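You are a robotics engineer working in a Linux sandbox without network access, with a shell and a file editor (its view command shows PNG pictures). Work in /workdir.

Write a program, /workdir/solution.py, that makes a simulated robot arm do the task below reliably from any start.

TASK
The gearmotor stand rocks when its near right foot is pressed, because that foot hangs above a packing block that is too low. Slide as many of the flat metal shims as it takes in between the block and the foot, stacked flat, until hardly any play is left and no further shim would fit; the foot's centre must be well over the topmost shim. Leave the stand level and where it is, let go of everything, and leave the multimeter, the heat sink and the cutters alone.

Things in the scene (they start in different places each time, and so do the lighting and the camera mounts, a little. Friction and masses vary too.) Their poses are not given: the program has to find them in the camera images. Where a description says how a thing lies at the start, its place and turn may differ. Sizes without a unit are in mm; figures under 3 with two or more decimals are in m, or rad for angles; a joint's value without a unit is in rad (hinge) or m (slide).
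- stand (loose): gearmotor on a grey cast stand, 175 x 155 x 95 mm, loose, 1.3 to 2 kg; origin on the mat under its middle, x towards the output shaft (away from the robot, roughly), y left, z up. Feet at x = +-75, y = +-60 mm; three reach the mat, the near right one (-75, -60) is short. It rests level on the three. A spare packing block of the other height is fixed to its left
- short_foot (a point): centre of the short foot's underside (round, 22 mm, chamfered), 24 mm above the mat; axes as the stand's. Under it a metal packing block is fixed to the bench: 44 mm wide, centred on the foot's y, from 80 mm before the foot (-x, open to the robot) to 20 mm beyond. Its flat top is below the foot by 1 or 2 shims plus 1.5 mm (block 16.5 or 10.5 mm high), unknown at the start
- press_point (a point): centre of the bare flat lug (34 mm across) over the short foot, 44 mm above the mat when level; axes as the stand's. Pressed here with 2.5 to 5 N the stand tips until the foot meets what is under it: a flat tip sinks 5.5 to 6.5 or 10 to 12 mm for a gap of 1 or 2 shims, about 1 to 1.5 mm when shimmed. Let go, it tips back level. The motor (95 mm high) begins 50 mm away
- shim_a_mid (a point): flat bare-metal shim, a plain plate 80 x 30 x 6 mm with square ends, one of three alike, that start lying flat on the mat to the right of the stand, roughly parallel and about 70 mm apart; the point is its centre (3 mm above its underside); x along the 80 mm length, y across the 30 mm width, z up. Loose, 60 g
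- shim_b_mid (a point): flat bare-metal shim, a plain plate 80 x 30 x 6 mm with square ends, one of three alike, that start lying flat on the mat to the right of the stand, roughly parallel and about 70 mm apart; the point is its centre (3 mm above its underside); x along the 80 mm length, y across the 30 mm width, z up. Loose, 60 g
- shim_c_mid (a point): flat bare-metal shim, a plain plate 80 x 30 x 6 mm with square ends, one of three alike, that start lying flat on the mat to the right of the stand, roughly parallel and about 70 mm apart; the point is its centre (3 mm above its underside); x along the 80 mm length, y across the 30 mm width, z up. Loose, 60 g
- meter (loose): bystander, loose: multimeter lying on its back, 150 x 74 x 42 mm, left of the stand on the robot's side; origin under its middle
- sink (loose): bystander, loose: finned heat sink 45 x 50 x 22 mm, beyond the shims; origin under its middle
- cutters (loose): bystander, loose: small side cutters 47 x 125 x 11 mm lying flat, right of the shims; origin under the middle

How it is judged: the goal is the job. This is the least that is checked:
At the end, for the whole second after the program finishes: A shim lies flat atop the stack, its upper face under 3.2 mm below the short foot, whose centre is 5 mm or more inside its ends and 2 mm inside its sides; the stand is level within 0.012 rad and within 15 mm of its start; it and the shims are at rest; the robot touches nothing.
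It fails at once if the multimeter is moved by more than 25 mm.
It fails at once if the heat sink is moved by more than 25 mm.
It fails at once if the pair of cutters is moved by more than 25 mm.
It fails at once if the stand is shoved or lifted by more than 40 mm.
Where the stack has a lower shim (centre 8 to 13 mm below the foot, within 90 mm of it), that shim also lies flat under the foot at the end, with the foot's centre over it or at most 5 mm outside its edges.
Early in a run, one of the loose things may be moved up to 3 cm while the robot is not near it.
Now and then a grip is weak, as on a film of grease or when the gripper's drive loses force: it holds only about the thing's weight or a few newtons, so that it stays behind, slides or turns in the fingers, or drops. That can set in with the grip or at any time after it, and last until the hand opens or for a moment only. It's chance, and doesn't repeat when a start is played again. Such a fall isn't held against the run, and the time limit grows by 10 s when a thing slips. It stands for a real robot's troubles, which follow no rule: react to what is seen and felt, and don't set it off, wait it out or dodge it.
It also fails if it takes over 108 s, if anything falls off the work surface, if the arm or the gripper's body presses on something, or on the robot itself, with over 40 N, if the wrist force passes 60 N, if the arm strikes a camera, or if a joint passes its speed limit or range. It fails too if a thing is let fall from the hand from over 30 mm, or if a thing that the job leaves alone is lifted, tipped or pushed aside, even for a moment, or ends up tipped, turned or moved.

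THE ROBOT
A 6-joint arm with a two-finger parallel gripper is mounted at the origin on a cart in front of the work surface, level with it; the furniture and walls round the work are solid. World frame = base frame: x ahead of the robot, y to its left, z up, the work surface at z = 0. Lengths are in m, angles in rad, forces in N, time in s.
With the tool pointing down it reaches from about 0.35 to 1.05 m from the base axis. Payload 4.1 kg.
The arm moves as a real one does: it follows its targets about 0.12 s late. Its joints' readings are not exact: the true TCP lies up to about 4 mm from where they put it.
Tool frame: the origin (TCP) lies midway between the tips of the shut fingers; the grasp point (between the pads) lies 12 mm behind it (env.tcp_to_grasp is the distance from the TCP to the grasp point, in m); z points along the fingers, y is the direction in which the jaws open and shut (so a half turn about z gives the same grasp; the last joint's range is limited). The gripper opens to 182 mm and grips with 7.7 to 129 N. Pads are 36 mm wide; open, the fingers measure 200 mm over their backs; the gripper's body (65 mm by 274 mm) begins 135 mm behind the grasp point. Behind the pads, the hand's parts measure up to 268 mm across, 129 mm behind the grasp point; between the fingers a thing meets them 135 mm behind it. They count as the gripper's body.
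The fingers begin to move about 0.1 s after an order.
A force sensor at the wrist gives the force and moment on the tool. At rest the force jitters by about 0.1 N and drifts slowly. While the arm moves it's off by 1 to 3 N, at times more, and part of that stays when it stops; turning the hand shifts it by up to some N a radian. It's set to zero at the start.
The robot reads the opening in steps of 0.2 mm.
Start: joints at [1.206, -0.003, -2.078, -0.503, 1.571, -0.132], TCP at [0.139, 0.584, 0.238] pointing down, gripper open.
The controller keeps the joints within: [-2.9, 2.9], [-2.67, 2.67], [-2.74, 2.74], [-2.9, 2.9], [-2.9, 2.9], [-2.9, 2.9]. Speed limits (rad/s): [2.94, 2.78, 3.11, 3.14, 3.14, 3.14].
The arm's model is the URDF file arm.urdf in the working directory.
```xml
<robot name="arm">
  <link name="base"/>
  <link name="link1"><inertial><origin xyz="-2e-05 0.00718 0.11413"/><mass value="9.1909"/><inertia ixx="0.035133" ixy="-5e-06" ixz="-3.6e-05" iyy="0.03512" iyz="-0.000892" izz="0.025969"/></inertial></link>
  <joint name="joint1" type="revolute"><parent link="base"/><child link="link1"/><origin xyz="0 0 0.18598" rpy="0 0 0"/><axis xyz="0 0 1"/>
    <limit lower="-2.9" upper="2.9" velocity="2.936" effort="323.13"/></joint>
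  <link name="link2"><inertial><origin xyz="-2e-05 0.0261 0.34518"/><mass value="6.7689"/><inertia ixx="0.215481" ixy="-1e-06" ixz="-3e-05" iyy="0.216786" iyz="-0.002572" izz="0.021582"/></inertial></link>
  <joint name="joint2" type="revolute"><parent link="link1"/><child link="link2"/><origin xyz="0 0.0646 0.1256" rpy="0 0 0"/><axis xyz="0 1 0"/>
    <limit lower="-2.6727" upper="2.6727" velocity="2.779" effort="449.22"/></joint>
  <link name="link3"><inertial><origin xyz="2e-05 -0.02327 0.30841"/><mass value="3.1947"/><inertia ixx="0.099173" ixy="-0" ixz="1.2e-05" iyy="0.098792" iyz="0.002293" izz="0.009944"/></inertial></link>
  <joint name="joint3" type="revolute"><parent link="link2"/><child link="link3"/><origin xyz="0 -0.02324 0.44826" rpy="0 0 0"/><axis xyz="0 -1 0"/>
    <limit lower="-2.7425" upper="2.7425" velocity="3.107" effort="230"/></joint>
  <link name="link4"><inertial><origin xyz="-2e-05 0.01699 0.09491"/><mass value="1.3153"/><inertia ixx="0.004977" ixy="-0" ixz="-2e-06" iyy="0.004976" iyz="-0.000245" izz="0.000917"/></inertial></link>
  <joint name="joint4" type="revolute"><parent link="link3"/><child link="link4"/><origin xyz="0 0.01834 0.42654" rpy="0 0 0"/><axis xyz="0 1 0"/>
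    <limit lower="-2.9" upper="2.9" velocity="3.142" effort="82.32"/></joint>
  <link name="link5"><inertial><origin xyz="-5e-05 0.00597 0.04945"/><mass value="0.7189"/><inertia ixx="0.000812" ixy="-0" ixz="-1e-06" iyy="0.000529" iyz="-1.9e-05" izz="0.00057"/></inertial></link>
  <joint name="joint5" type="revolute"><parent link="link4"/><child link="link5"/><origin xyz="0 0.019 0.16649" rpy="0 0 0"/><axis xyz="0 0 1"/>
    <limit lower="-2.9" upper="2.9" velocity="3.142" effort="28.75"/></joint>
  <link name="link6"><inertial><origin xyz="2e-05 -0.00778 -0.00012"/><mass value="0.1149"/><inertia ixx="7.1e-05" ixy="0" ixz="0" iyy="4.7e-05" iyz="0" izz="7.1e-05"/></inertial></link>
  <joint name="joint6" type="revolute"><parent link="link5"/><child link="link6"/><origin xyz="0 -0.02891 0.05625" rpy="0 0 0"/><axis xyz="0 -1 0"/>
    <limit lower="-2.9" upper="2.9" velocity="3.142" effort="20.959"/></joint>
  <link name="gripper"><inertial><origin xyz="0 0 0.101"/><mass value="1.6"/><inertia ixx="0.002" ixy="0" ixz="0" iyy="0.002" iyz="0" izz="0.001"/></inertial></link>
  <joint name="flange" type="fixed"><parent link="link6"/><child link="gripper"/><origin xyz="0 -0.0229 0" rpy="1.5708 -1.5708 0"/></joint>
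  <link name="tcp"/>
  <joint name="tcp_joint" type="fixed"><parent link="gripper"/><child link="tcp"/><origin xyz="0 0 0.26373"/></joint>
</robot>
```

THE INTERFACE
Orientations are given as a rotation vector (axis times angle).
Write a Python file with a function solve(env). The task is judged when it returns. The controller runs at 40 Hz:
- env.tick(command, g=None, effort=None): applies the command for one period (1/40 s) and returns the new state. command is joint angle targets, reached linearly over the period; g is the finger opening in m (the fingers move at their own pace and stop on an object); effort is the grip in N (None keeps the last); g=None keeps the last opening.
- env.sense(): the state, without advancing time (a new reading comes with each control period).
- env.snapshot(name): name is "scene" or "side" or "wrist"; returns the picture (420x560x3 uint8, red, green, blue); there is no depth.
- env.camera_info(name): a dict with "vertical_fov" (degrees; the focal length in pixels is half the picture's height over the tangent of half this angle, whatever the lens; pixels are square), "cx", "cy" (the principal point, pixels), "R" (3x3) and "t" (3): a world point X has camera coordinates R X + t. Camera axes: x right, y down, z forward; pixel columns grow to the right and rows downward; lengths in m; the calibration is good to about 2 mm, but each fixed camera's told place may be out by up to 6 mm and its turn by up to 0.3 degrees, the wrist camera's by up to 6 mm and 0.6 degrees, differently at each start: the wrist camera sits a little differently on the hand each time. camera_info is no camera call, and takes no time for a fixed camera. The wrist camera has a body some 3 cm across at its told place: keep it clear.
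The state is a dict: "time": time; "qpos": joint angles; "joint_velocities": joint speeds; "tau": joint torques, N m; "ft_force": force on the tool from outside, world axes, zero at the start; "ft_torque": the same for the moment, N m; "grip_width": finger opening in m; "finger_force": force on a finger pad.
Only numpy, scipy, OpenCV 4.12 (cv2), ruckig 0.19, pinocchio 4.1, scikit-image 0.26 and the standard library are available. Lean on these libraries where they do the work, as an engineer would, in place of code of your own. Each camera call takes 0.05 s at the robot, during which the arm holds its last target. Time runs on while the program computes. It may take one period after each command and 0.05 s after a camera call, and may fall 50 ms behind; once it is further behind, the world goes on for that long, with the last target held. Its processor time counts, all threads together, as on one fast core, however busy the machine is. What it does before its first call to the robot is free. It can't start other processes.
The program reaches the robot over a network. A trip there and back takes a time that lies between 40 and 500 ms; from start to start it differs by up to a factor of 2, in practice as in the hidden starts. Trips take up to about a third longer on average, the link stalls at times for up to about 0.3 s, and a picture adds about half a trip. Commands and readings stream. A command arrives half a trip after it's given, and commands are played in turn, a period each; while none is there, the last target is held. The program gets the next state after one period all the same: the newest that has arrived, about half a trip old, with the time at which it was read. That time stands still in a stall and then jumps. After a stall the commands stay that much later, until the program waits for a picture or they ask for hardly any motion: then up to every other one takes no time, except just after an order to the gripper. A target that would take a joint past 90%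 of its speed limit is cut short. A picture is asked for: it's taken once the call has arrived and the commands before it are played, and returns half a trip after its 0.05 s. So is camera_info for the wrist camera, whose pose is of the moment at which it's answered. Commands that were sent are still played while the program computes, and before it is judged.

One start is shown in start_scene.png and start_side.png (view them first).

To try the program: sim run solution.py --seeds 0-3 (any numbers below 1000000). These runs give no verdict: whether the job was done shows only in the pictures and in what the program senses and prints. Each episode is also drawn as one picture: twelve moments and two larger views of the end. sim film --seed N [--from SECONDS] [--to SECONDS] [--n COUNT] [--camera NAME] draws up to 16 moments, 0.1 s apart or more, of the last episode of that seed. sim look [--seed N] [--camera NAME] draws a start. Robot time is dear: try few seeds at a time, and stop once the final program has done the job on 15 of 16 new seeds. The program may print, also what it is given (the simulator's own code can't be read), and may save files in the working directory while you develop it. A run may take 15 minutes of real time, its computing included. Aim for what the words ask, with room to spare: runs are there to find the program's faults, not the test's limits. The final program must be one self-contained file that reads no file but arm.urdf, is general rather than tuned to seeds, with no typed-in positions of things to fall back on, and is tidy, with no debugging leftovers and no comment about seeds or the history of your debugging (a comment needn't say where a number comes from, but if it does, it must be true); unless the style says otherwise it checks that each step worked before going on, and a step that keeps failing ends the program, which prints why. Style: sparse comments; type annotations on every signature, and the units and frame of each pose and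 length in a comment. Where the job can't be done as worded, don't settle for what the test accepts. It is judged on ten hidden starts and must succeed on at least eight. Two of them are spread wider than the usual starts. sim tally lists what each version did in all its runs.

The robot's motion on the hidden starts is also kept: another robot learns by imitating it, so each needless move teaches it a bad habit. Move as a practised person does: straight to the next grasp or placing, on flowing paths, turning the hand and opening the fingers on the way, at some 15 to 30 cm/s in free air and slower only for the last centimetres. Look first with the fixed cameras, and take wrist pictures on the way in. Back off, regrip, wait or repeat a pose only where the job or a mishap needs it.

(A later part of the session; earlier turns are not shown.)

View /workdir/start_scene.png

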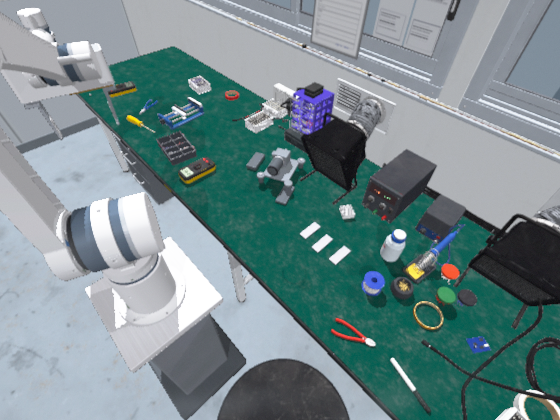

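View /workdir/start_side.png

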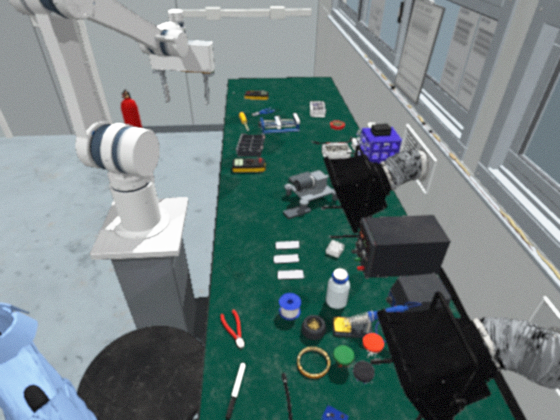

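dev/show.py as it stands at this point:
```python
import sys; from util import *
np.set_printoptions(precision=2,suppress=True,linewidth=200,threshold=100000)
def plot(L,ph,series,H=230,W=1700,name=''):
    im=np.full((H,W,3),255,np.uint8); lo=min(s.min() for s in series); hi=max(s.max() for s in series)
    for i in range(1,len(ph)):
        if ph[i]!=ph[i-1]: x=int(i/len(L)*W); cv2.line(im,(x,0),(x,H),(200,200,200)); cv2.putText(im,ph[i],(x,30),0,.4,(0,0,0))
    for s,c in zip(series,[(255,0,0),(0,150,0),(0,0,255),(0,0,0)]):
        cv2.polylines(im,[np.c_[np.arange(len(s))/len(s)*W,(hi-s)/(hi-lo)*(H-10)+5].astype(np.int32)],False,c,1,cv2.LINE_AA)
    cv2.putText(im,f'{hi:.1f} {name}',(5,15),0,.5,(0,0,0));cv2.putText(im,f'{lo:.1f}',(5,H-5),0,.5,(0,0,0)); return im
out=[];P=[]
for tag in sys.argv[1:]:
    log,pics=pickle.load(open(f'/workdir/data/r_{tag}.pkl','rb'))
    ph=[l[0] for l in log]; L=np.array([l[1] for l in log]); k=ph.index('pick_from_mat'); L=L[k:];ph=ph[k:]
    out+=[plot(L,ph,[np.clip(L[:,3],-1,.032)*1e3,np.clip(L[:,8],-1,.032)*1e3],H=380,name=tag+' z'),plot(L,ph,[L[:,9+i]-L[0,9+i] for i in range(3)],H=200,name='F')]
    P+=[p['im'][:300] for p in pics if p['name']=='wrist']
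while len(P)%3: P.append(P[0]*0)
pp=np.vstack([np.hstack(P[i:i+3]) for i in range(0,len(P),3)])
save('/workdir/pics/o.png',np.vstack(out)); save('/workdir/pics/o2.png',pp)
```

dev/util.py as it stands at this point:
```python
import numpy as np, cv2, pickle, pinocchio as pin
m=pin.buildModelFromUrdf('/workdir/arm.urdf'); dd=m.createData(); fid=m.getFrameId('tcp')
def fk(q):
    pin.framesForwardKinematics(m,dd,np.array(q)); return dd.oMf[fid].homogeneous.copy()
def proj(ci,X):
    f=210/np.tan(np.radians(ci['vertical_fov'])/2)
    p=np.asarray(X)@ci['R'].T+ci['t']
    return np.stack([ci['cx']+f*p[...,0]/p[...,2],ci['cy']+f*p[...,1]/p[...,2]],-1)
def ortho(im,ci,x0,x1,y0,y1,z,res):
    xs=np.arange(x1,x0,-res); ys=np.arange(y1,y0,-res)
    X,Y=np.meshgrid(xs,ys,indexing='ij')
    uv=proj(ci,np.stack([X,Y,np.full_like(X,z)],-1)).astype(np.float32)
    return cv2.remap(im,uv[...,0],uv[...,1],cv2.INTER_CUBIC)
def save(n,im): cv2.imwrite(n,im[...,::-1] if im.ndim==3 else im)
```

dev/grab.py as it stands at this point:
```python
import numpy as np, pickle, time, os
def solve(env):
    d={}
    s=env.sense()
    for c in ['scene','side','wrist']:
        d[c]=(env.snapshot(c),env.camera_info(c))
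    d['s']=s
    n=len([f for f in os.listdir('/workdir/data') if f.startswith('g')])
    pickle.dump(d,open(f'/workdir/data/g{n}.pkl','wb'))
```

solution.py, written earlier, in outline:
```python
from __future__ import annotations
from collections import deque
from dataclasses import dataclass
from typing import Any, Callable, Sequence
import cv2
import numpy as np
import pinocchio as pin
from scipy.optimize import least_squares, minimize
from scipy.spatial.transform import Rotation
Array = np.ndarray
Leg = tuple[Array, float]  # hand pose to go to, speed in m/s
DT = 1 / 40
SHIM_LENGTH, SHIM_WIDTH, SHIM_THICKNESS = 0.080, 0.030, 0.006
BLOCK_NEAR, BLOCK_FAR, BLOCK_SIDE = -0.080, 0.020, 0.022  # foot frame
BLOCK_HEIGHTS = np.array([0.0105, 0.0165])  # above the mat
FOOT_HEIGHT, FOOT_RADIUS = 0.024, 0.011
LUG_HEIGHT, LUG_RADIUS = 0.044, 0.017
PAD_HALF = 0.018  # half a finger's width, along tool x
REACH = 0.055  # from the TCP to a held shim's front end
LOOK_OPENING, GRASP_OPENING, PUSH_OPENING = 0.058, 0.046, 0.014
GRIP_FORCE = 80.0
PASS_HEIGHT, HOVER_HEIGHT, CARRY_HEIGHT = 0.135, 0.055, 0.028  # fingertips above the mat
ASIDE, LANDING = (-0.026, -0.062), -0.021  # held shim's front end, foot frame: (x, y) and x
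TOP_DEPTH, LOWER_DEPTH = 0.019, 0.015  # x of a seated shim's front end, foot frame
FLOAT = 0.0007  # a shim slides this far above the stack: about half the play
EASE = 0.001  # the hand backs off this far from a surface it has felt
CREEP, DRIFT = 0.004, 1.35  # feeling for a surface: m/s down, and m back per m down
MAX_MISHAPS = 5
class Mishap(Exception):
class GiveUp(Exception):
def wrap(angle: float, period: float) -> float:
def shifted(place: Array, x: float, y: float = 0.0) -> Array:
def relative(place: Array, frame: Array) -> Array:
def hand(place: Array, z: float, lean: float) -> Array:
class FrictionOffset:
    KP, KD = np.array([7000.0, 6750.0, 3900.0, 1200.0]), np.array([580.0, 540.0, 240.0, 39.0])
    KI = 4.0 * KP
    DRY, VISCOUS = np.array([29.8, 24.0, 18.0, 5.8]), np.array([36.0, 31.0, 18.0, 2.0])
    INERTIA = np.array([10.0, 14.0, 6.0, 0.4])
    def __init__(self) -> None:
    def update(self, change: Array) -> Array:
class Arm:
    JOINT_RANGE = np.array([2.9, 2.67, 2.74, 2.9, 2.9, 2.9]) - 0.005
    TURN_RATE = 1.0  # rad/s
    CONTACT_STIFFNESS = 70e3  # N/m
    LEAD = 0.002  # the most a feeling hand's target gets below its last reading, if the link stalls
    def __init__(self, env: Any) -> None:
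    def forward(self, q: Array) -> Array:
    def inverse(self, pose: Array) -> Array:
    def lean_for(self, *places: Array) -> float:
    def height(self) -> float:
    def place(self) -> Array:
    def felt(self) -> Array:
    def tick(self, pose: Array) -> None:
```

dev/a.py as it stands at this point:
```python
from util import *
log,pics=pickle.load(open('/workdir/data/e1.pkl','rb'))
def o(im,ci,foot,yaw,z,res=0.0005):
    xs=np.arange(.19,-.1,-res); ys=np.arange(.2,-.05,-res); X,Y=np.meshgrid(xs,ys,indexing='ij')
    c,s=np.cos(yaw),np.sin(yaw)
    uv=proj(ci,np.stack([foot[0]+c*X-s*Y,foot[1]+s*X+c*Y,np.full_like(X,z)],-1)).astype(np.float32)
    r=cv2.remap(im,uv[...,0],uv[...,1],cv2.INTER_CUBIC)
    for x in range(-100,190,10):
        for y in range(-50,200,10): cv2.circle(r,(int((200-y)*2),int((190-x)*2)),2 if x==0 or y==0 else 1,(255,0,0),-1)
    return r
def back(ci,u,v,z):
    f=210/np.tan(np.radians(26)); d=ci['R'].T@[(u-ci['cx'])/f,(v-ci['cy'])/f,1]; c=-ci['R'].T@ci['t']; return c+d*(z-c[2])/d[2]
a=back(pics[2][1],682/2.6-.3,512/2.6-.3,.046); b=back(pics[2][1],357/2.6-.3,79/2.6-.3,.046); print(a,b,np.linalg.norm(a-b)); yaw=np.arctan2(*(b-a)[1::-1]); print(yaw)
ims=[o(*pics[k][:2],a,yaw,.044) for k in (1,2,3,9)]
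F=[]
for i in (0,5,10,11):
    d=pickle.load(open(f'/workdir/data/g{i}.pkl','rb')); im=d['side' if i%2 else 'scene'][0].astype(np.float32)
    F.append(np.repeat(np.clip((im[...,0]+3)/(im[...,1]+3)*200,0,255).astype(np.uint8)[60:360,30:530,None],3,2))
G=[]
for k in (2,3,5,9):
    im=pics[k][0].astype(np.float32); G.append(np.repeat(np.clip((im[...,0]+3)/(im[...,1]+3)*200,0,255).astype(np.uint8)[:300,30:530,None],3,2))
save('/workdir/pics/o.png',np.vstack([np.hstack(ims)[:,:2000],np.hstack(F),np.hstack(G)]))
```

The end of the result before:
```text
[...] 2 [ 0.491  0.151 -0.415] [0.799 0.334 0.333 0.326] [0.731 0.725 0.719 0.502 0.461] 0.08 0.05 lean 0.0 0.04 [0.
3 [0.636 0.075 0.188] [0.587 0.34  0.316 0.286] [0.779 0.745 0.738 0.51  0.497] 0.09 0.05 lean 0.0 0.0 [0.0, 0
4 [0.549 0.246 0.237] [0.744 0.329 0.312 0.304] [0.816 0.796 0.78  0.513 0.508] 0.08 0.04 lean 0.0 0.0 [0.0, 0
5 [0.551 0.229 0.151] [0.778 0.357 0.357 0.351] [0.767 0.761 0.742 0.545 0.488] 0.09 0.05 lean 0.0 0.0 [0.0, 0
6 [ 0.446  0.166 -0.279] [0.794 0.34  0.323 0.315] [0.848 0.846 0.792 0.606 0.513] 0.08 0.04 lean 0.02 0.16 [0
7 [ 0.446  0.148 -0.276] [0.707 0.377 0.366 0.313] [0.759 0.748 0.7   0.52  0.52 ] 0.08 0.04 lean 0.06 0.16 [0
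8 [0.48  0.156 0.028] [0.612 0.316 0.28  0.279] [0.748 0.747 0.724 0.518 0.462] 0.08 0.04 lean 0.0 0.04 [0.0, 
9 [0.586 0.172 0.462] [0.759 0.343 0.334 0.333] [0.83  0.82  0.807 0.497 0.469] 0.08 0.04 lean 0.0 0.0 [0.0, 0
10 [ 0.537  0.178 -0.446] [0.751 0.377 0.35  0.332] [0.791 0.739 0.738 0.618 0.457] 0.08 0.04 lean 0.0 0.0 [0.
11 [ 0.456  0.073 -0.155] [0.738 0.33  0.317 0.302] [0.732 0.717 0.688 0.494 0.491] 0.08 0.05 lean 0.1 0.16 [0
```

```bash
cd /workdir; sim run solution.py --seeds 100-107
```

```text
seed 100: ran (14.42 s, 0.12 s of it while the program computed)
  peaks (forces smoothed over 0.04 s; joint_speed as a share of its limit): {'wrist_N': 9.58, 'joint_speed': 0.23}
  printed:
    1 shim(s) seated; 1.5 mm of play is left
seed 101: ran (29.75 s, 0.09 s of it while the program computed)
  peaks (forces smoothed over 0.04 s; joint_speed as a share of its limit): {'wrist_N': 15.48, 'joint_speed': 0.2}
  printed:
    2 shim(s) seated; 1.5 mm of play is left
seed 102: ran (28.9 s, 0.1 s of it while the program computed)
  peaks (forces smoothed over 0.04 s; joint_speed as a share of its limit): {'wrist_N': 14.2, 'joint_speed': 0.27}
  printed:
    2 shim(s) seated; 1.5 mm of play is left
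seed 103: ran (43.33 s, 0.14 s of it while the program computed)
  peaks (forces smoothed over 0.04 s; joint_speed as a share of its limit): {'wrist_N': 12.59, 'joint_speed': 0.22}
  printed:
    mishap: the shim caught on the way in
    mishap: the shim slipped out of the fingers
    2 shim(s) seated; 1.5 mm of play is left
seed 104: ran (32.68 s, 0.07 s of it while the program computed)
  peaks (forces smoothed over 0.04 s; joint_speed as a share of its limit): {'wrist_N': 13.17, 'joint_speed': 0.21}
  printed:
    mishap: no shim lies free here
    2 shim(s) seated; 1.5 mm of play is left
seed 105: ran (29.92 s)
  peaks (forces smoothed over 0.04 s; joint_speed as a share of its limit): {'wrist_N': 15.92, 'joint_speed': 0.26}
  printed:
    2 shim(s) seated; 1.5 mm of play is left
seed 106: ran (15.77 s)
  peaks (forces smoothed over 0.04 s; joint_speed as a share of its limit): {'wrist_N': 11.56, 'joint_speed': 0.23}
  printed:
    1 shim(s) seated; 1.5 mm of play is left
seed 107: ran (29.72 s, 0.08 s of it while the program computed)
  peaks (forces smoothed over 0.04 s; joint_speed as a share of its limit): {'wrist_N': 11.75, 'joint_speed': 0.24}
  printed:
    mishap: the shim slipped out of the fingers
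    2 shim(s) seated; 1.5 mm of play is left
seed 100 drawn, picture: /workdir/pics/film_45_100.png
seed 101 drawn, picture: /workdir/pics/film_45_101.png
seed 102 drawn, picture: /workdir/pics/film_45_102.png
seed 103 drawn, picture: /workdir/pics/film_45_103.png
seed 104 drawn, picture: /workdir/pics/film_45_104.png
seed 105 drawn, picture: /workdir/pics/film_45_105.png
seed 106 drawn, picture: /workdir/pics/film_45_106.png
seed 107 drawn, picture: /workdir/pics/film_45_107.png
8 run
```

```bash
cd /workdir; cat > dev/ends.py <<'E'
import sys,cv2,numpy as np
ims=[]
for f in sys.argv[1:]:
    im=cv2.imread(f)[675:1005,100:500].copy(); cv2.putText(im,f.split('_')[-1],(5,20),0,.6,(0,255,255),2); ims.append(im)
while len(ims)%4: ims.append(ims[0]*0)
cv2.imwrite('/workdir/pics/ends.png',np.vstack([np.hstack(ims[i:i+4]) for i in range(0,len(ims),4)]))
E
python dev/ends.py pics/film_45_*.png; sim film --seed 103 --from 9 --to 28 --n 16 --camera wrist; sim film --seed 104 --from 3 --to 22 --n 16 --camera wrist
```

View /workdir/pics/ends.png

```text
picture: /workdir/pics/part_1_103.png
picture: /workdir/pics/part_2_104.png
```

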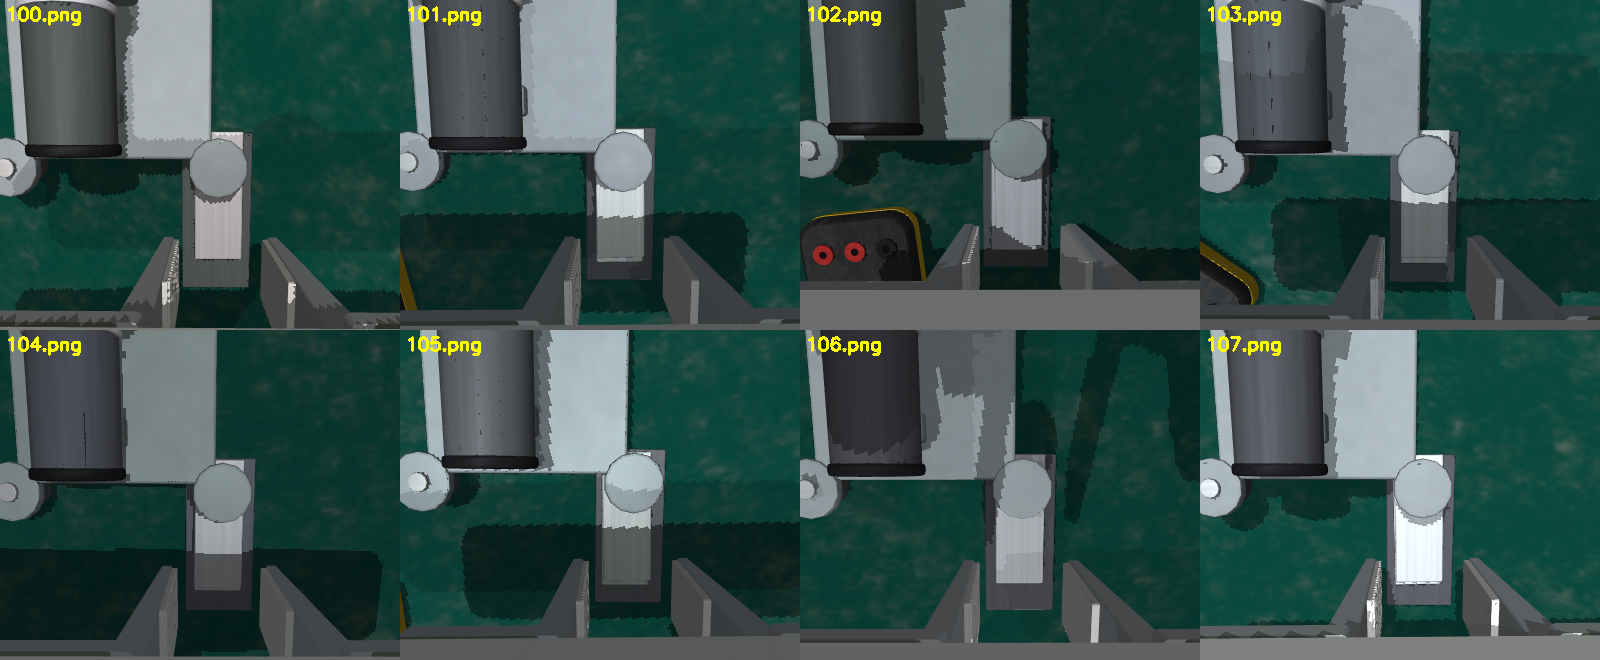

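View /workdir/pics/part_1_103.png

View /workdir/pics/part_2_104.png

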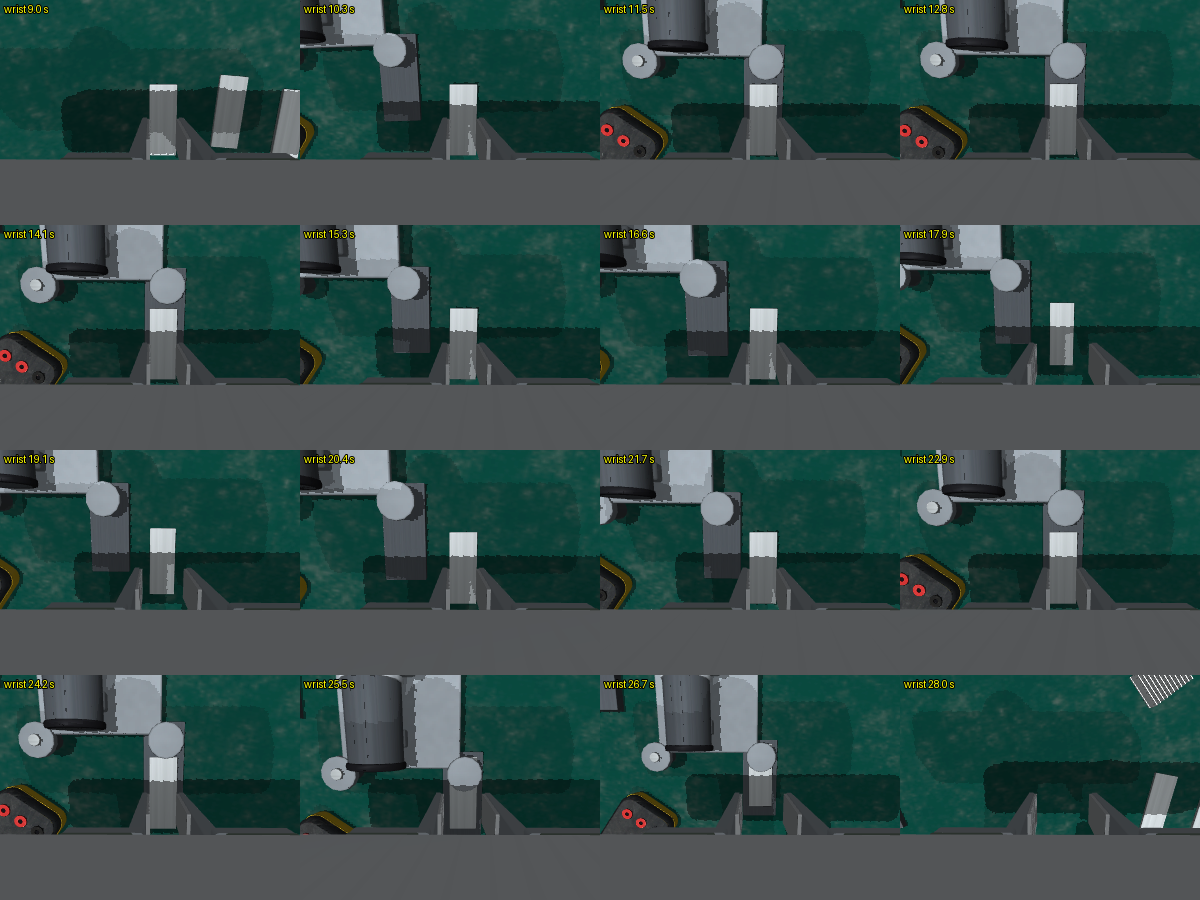

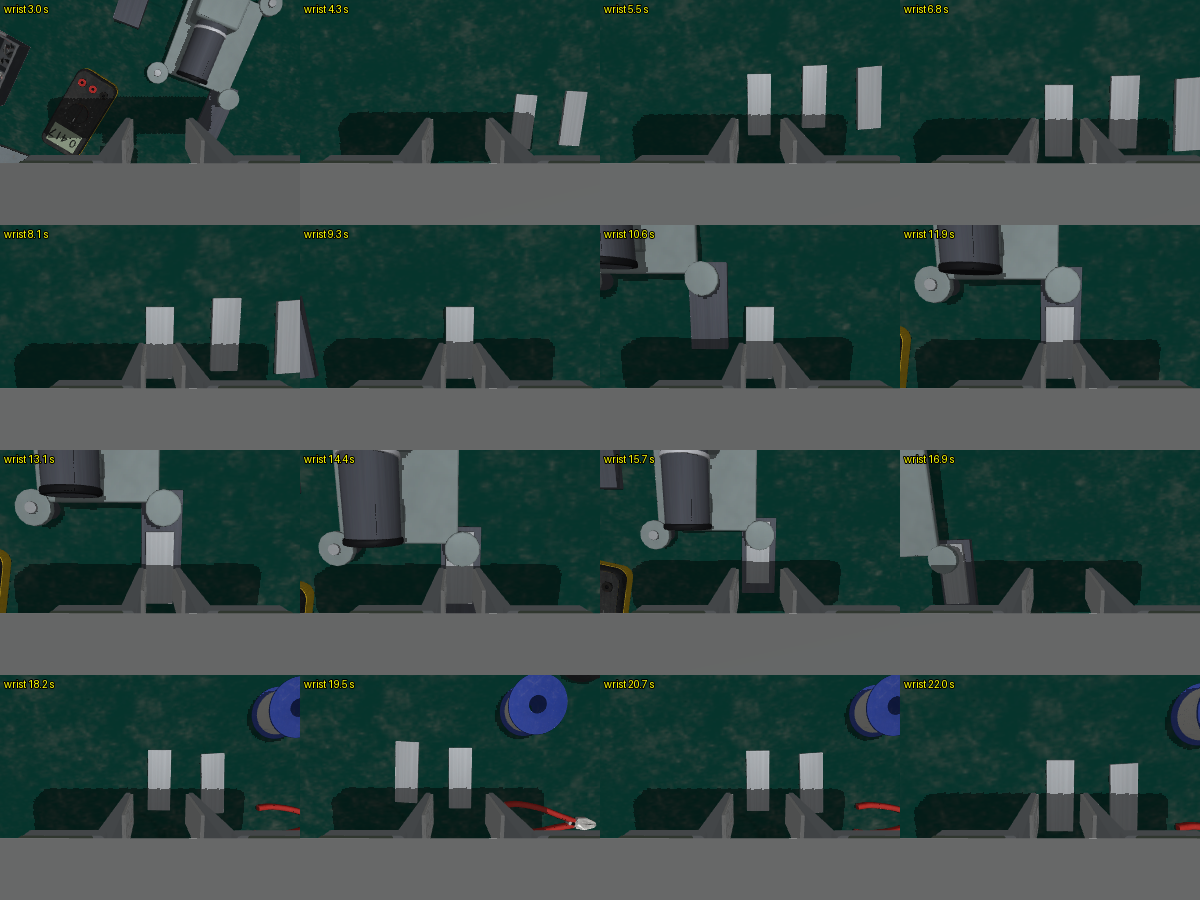

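```bash
cd /workdir; sim run dev/rec.py --seeds 103-104
```

```text
seed 103: ran (29.32 s, 0.19 s of it while the program computed)
  peaks (forces smoothed over 0.04 s; joint_speed as a share of its limit): {'wrist_N': 11.63, 'joint_speed': 0.22}
  printed:
    2 shim(s) seated; 1.5 mm of play is left
    tag b69c t 27.95
seed 104: ran (31.82 s, 0.12 s of it while the program computed)
  peaks (forces smoothed over 0.04 s; joint_speed as a share of its limit): {'wrist_N': 13.08, 'joint_speed': 0.21}
  printed:
    2 shim(s) seated; 1.5 mm of play is left
    tag ad57 t 30.4333
seed 103 drawn, picture: /workdir/pics/film_47_103.png
seed 104 drawn, picture: /workdir/pics/film_47_104.png
2 run
```

```bash
cd /workdir/dev; python show.py b69c ad57; cat > k.py <<'E'
import sys,glob; sys.path.insert(0,'/workdir')
from util import *
from solution import *
np.set_printoptions(precision=2,suppress=True,linewidth=220)
for f in sorted(glob.glob('/workdir/data/r_*.pkl')):
    log,pics=pickle.load(open(f,'rb')); out=[]
    for w in pics:
        if w['phase']=='look_for_shim' and 'cam' in w:
            v=View(w['im'],w['info'],w['cam']); v.metal=w['metal']
            T=fk(w['s']['qpos']); ar=shifted(np.r_[T[:2,3],np.arctan2(T[1,0],T[0,0])],.033)
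            tu=np.arange(-1.5,1.6,.1); sc=search(v,v.metal,shim_outline(.01),ar,(.06,.12),tu,.003)
            ps=[refine(v,v.metal,shim_outline(.004),p,.003) for p in peaks(sc,ar,tu,.003,.55,3)]
            b=np.mgrid[-0.02:0.021:0.004, 0.020:0.036:0.003, 0:1].reshape(3, -1).T; b=np.r_[b,b*[1,-1,1]]
            out.append((round(float(sc.max()),2),[round(float((v.sample(v.metal,placed(b,shifted(p,-.015))[None])>.9).mean()),2) for p in ps]))
    ph=[l[0] for l in log]; L=np.array([l[1] for l in log]); sl=[]
    for i in range(1,len(ph)):
        if ph[i]=='slide' and ph[i-1]=='land':
            j=i
            while j<len(ph) and ph[j]=='slide': j+=1
            a=np.array([np.cos(L[i,4]),np.sin(L[i,4])]); F=L[i-1:j,9:11]@a; base=np.median(L[max(0,i-60):i-20,9:11]@a)
            sl.append('%.1f/%.1f/%.1f'%(F[0]-base,F.min()-base,L[i+4:j,11].max()-np.median(L[i:j,11])))
    print(f[-8:-4],out,sl)
E
python k.py
```

View /workdir/pics/o2.png

View /workdir/pics/o.png

```text
1568 [(0.96, [0.0, 0.0, 0.0])] ['0.2/-0.4/0.6']
2423 [(1.0, [0.0, 0.0])] ['-0.3/-0.8/0.4']
268e [(0.98, [0.0, 0.0]), (1.0, [0.0, 0.0]), (0.97, [0.0, 0.0]), (1.0, [0.0])] ['0.5/-0.5/0.8', '0.5/-0.8/0.9', '0.9/-0.8/0.8']
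31c5 [(0.98, [0.0, 0.0]), (1.0, [0.0, 0.0]), (1.0, [0.0])] ['-0.3/-0.9/0.8', '-0.1/-0.6/0.5']
4e34 [(0.97, [0.0, 0.0]), (0.84, [0.0, 0.01])] ['0.0/-0.6/0.6', '0.7/-1.0/0.9']
4eb7 [(0.97, [0.0, 0.0]), (0.97, [0.0, 0.0]), (1.0, [0.23]), (0.99, [0.0])] ['0.8/-0.6/0.6', '0.3/-0.7/0.8']
4ec8 [(0.78, [0.0, 0.0])] ['-0.3/-1.0/0.5']
898f [(0.98, [0.0, 0.0]), (0.97, [0.0, 0.0])] ['1.1/-0.4/0.6', '0.5/-0.4/0.8']
97c2 [(0.78, [0.0, 0.0]), (0.7, [0.0])] ['-0.0/-1.0/0.6']
9c33 [(0.98, [0.0, 0.0]), (1.0, [0.0, 0.03]), (1.0, [0.0, 0.0]), (1.0, [0.0, 0.0]), (1.0, [0.0, 0.0]), (1.0, [0.0, 0.0])] ['0.2/-10.1/14.8', '-0.5/-14.4/19.9', '-0.5/-17.1/21.6', '0.4/-16.6/21.2', '-0.1/-14.9/19.2']
a05a [(0.97, [0.0, 0.0]), (0.83, [0.0, 0.0])] ['0.0/-1.0/0.6', '0.1/-0.8/0.8']
ad57 [(0.68, [0.0, 0.0]), (0.56, [0.0]), (0.74, [0.0, 0.0])] ['0.1/-0.7/0.6', '0.1/-0.7/0.6']
b68e [(0.99, [0.0, 0.0]), (0.99, [0.0, 0.0])] ['0.0/-0.7/0.5', '0.2/-0.7/0.7']
b69c [(0.68, [0.0, 0.0]), (0.75, [0.0, 0.0, 0.0]), (0.77, [0.0, 0.0])] ['-0.2/-0.7/0.8', '0.6/-1.0/0.3']
cedf [(0.96, [0.0, 0.0]), (0.83, [0.0, 0.0])] ['0.1/-0.6/0.7', '0.2/-0.6/0.7']
d0c3 [(1.0, [0.0, 0.0])] ['0.8/-0.7/0.8']
d2a3 [(1.0, [0.0, 0.0])] ['0.1/-0.4/0.5']
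d401 [(0.98, [0.0, 0.0])] ['-1.4/-1.6/25.9']
debb [(1.0, [0.0, 0.0]), (0.99, [0.0, 0.0]), (0.98, [0.0, 0.0])] ['0.6/-0.6/0.5', '1.1/-0.5/0.6']
e639 [(0.99, [0.0, 0.0]), (0.99, [0.0, 0.0]), (1.0, [0.0, 0.0])] ['0.3/-1.1/0.6', '0.3/-0.9/0.8']
eec1 [(0.83, [0.0])] ['-5.6/-8.8/16.6']
```

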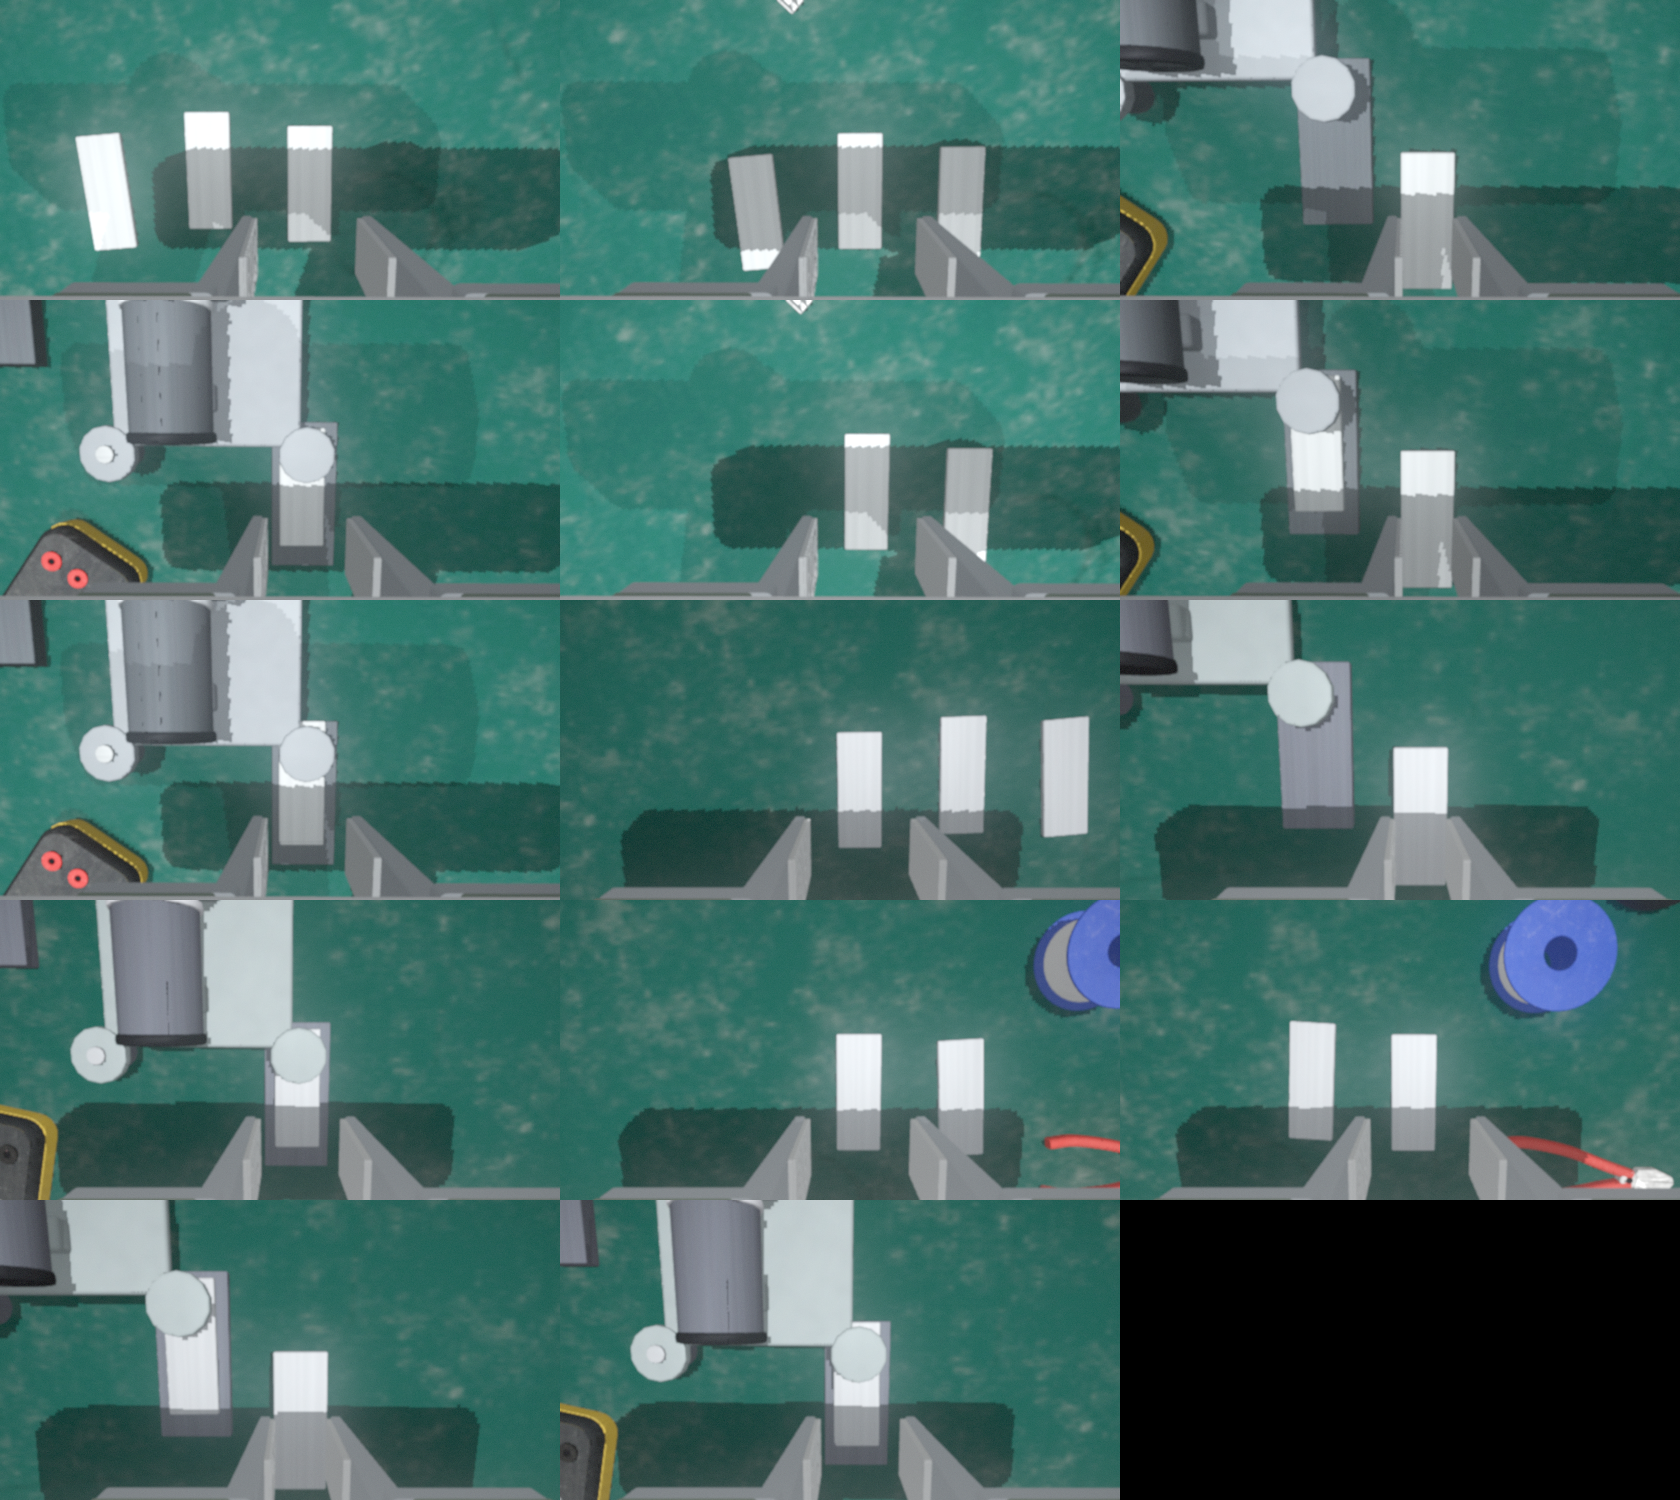

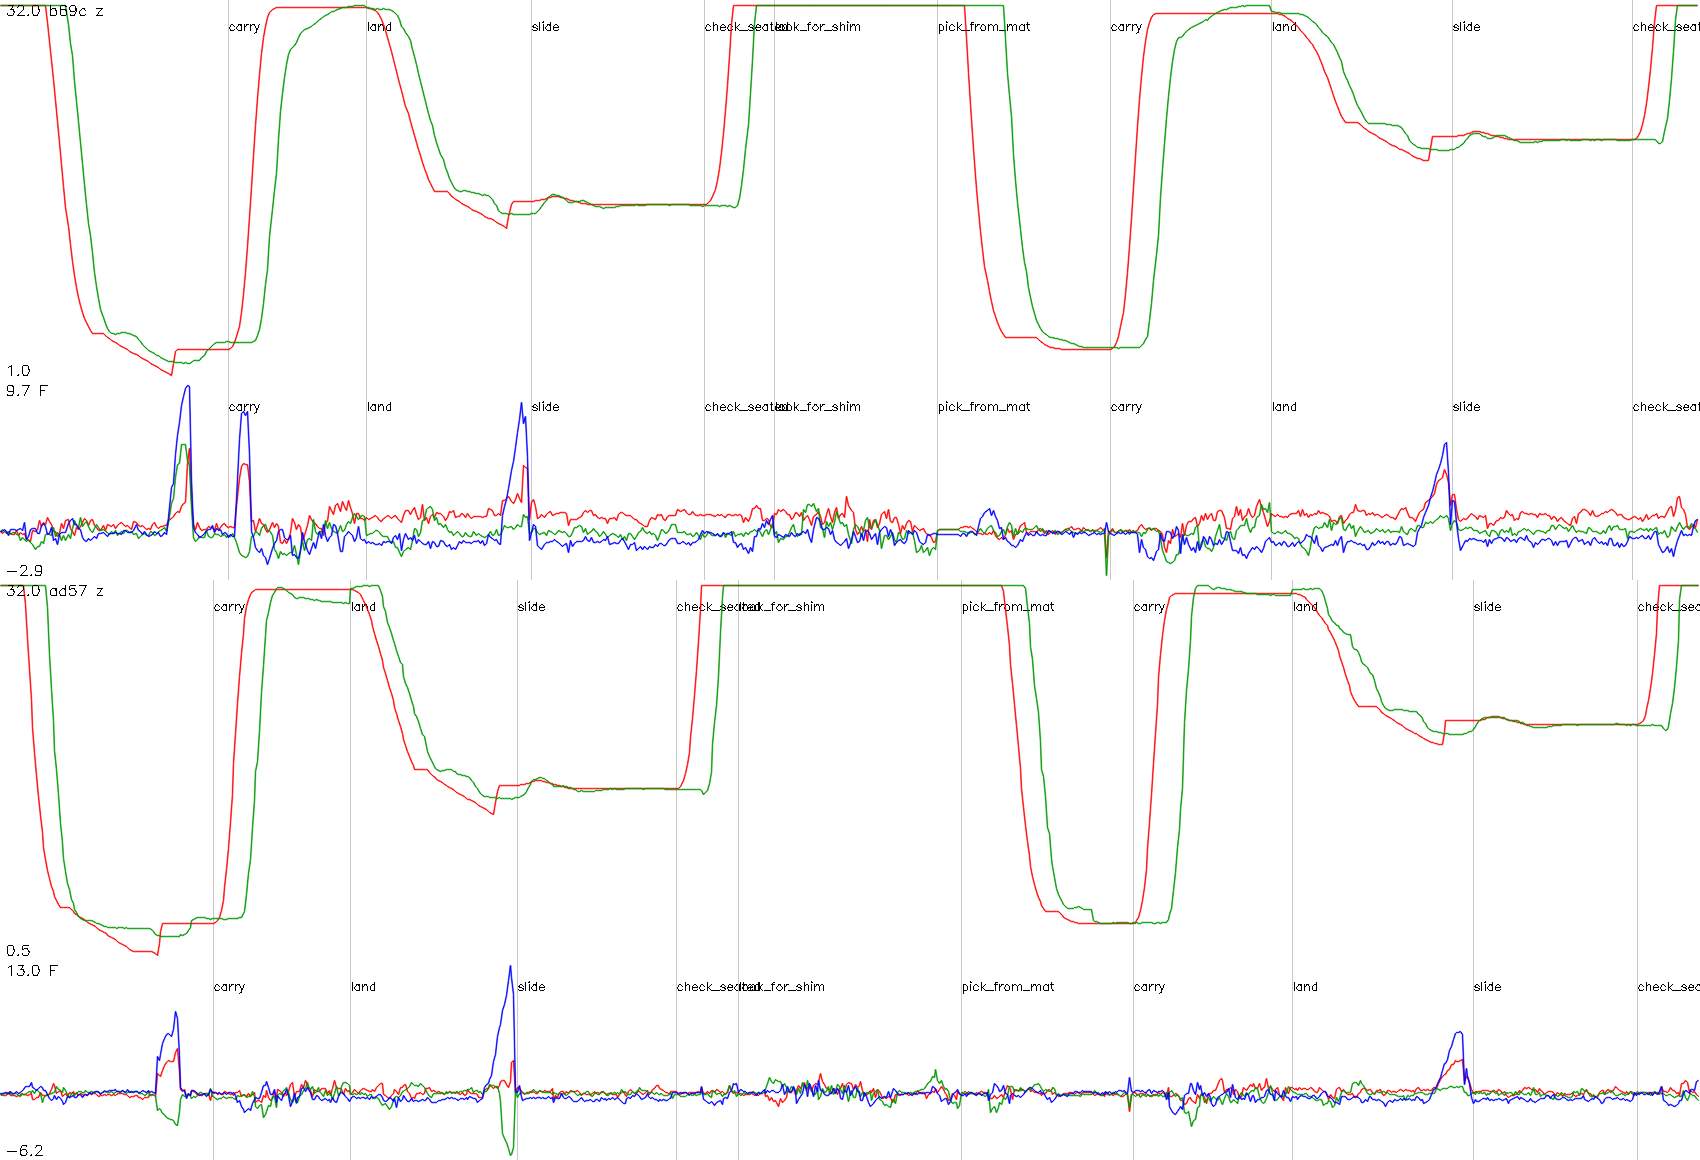

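```bash
cd /workdir/dev; cat > l.py <<'E'
import sys,glob; sys.path.insert(0,'/workdir')
from util import *
from solution import *
np.set_printoptions(precision=2,suppress=True,linewidth=220)
def alt(im,old):
    r,g,_=cv2.split(cv2.GaussianBlur(im.astype(np.float32),(0,0),.7)+3)
    m=np.minimum(np.clip((r/g-.68)/.18,0,1),np.clip((38-(g-r))/14,0,1)); m[np.isnan(old)]=np.nan; return m
def top(sc,n,cell):
    b=sc.max(0).copy(); r=[]
    for k in range(n):
        i,j=np.unravel_index(b.argmax(),b.shape); r.append(b.max()); cv2.circle(b,(int(j),int(i)),round(.028/cell),0,-1)
    return np.array(r)
for f in sorted(glob.glob('/workdir/data/r_*.pkl')):
    log,pics=pickle.load(open(f,'rb')); o=''
    for ph in ('look_for_shim','carry'):
        w=[p for p in pics if p['phase']==ph and 'cam' in p][-1]
        v=View(w['im'],w['info'],w['cam']); v.light[np.isnan(w['metal'])]=np.nan
        T=fk(w['s']['qpos']); ar=shifted(np.r_[T[:2,3],np.arctan2(T[1,0],T[0,0])],.033)
        if ph=='carry': o+=' block '+str(np.array([search(v,F,block_outline(.008),w['foot'],(.04,.036),np.arange(-.15,.16,.05),.002).max() for F in (w['metal'],alt(w['im'],w['metal']))]))
        else: o+=' '.join(str(top(search(v,F,shim_outline(.01),ar,(.06,.12),np.arange(-1.5,1.6,.1),.003),4,.003)) for F in (w['metal'],alt(w['im'],w['metal']),v.light))
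    print(f[-8:-4],o)
for i in range(12):
    d=pickle.load(open(f'/workdir/data/g{i}.pkl','rb'))
    V=[View(d[c][0],d[c][1],Eyes.camera_frame(d[c][1])) for c in ('scene','side')]
    A=[alt(d[c][0],v.metal) for c,v in zip(('scene','side'),V)]; ar=np.array([.58,0,0]); o=''
    for ol,tu,n in ((shim_outline(.01),np.arange(-1.5,1.6,.15),5),(stand_outline(),np.arange(-1.2,1.21,.1),2)):
        for Fs in ([v.metal for v in V],A,[v.light for v in V])[:3 if n==5 else 2]:
            o+=str(top(np.mean([search(v,F,ol,ar,(.28,.48),tu,.005) for v,F in zip(V,Fs)],0),n,.005))
    print(i,o)
E
python l.py; cd ..; sim run dev/grab.py --seeds 103 >/dev/null; cd dev; cat > n.py <<'E'
exec(open('l.py').read().split('for f in sorted')[0])
d=pickle.load(open('/workdir/data/g12.pkl','rb'))
V=[View(d[c][0],d[c][1],Eyes.camera_frame(d[c][1])) for c in ('scene','side')]
A=[alt(d[c][0],v.metal) for c,v in zip(('scene','side'),V)]; ar=np.array([.58,0,0])
for Fs in ([v.metal for v in V],A,[v.light for v in V]):
    S=[search(v,F,shim_outline(.01),ar,(.28,.48),np.arange(-1.5,1.6,.15),.005) for v,F in zip(V,Fs)]
    print([top(s,5,.005) for s in S+[np.mean(S,0)]])
save('/workdir/pics/o.png',np.hstack([ortho(*d[c],0.3,0.9,-0.5,0.5,0.005,0.0013) for c in ['scene','side']]))
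E
python n.py
```

View /workdir/pics/o.png

```text
1568 [0.96 0.77 0.55 0.48] [0.98 0.81 0.54 0.49] [1.   0.85 0.56 0.5 ] block [1. 1.]
2423 [1.   0.85 0.51 0.5 ] [1.   0.86 0.49 0.48] [1.   0.86 0.55 0.54] block [0.95 0.99]
268e [1.   0.5  0.48 0.45] [1.   0.5  0.5  0.48] [1.   0.88 0.63 0.6 ] block [1. 1.]
31c5 [1.   0.5  0.5  0.47] [1.   0.54 0.5  0.5 ] [1.   0.86 0.67 0.57] block [1. 1.]
4e34 [0.84 0.69 0.44 0.42] [0.98 0.71 0.45 0.44] [1.   0.73 0.64 0.58] block [1. 1.]
4eb7 [0.99 0.46 0.44 0.33] [1.   0.5  0.45 0.39] [1.   0.51 0.5  0.46] block [1. 1.]
4ec8 [0.78 0.72 0.43 0.41] [0.95 0.8  0.45 0.45] [1.   0.86 0.61 0.53] block [0.92 0.95]
898f [0.97 0.89 0.47 0.46] [1.   0.91 0.47 0.46] [1.   0.91 0.64 0.57] block [1. 1.]
97c2 [0.7  0.5  0.35 0.35] [0.95 0.5  0.48 0.43] [1.   0.55 0.54 0.52] block [0.84 0.88]
9c33 [1.   0.63 0.5  0.5 ] [1.   0.67 0.5  0.5 ] [1.   0.65 0.6  0.57] block [1. 1.]
a05a [0.83 0.71 0.44 0.44] [0.96 0.73 0.5  0.45] [1.   0.73 0.65 0.6 ] block [1. 1.]
ad57 [0.74 0.6  0.41 0.36] [0.85 0.84 0.48 0.45] [1.   0.95 0.67 0.54] block [0.9  0.98]
b68e [0.99 0.86 0.49 0.45] [1.   0.86 0.5  0.45] [1.   0.86 0.62 0.58] block [0.99 1.  ]
b69c [0.77 0.63 0.41 0.35] [0.91 0.68 0.45 0.44] [1.   0.68 0.6  0.51] block [0.8  0.94]
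cedf [0.83 0.74 0.45 0.44] [0.97 0.75 0.5  0.45] [1.   0.77 0.65 0.6 ] block [0.99 1.  ]
d0c3 [1.   0.77 0.5  0.45] [1.   0.77 0.5  0.45] [1.   0.77 0.56 0.54] block [0.93 0.93]
d2a3 [1.   0.82 0.55 0.47] [1.   0.82 0.55 0.47] [1.   0.82 0.67 0.57] block [0.96 0.99]
d401 [0.98 0.6  0.49 0.46] [1.   0.64 0.49 0.45] [1.   0.65 0.56 0.52] block [0.91 0.93]
debb [0.98 0.68 0.47 0.44] [1.   0.68 0.55 0.45] [1.   0.68 0.61 0.54] block [0.99 1.  ]
e639 [1.   0.7  0.45 0.45] [1.   0.72 0.51 0.45] [1.   0.77 0.61 0.58] block [0.96 0.96]
eec1 [0.83 0.48 0.39 0.38] [0.94 0.56 0.43 0.42] [1.   0.64 0.59 0.52] block [0.99 1.  ]
0 [0.79 0.79 0.78 0.53 0.52][0.86 0.83 0.82 0.53 0.51][1.   1.   1.   0.84 0.79][0.65 0.34][0.68 0.32]
1 [0.81 0.76 0.75 0.66 0.49][0.89 0.88 0.85 0.65 0.48][1.   1.   1.   0.69 0.69][0.75 0.4 ][0.79 0.38]
2 [0.73 0.73 0.72 0.5  0.46][0.83 0.81 0.81 0.5  0.46][1.   1.   1.   0.74 0.72][0.75 0.36][0.8  0.37]
3 [0.78 0.75 0.74 0.51 0.5 ][0.79 0.78 0.76 0.52 0.5 ][1.   1.   0.99 0.87 0.72][0.6  0.33][0.6  0.34]
4 [0.82 0.8  0.78 0.51 0.51][0.88 0.83 0.82 0.52 0.51][1.   1.   1.   0.81 0.75][0.72 0.32][0.76 0.32]
5 [0.77 0.76 0.74 0.54 0.49][0.82 0.81 0.8  0.53 0.49][1.   1.   1.   0.7  0.62][0.74 0.4 ][0.74 0.39]
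6 [0.85 0.85 0.79 0.61 0.51][0.96 0.93 0.89 0.58 0.55][1.   1.   1.   0.72 0.68][0.81 0.47][0.85 0.47]
7 [0.76 0.75 0.7  0.52 0.52][0.83 0.8  0.76 0.52 0.51][1.   1.   1.   0.8  0.76][0.67 0.39][0.73 0.38]
8 [0.75 0.75 0.72 0.52 0.46][0.78 0.76 0.75 0.51 0.45][0.95 0.94 0.94 0.77 0.73][0.61 0.32][0.62 0.33]
9 [0.83 0.82 0.81 0.5  0.47][0.92 0.91 0.91 0.5  0.48][1.   1.   0.99 0.67 0.65][0.72 0.37][0.78 0.36]
10 [0.79 0.74 0.74 0.62 0.46][0.84 0.81 0.8  0.61 0.45][1.   1.   1.   0.77 0.76][0.75 0.37][0.79 0.36]
11 [0.73 0.72 0.69 0.49 0.49][0.75 0.75 0.73 0.52 0.49][1.   1.   0.98 0.76 0.73][0.72 0.34][0.73 0.33]
[array([0.98, 0.98, 0.97, 0.6 , 0.56], dtype=float32), array([0.74, 0.69, 0.68, 0.64, 0.56], dtype=float32), array([0.55, 0.54, 0.54, 0.44, 0.42], dtype=float32)]
[array([0.99, 0.99, 0.98, 0.57, 0.56], dtype=float32), array([0.91, 0.86, 0.83, 0.66, 0.58], dtype=float32), array([0.55, 0.54, 0.53, 0.45, 0.44], dtype=float32)]
[array([1.  , 1.  , 1.  , 0.96, 0.96], dtype=float32), array([1.  , 1.  , 1.  , 1.  , 0.91], dtype=float32), array([0.79, 0.77, 0.77, 0.67, 0.65], dtype=float32)]
```

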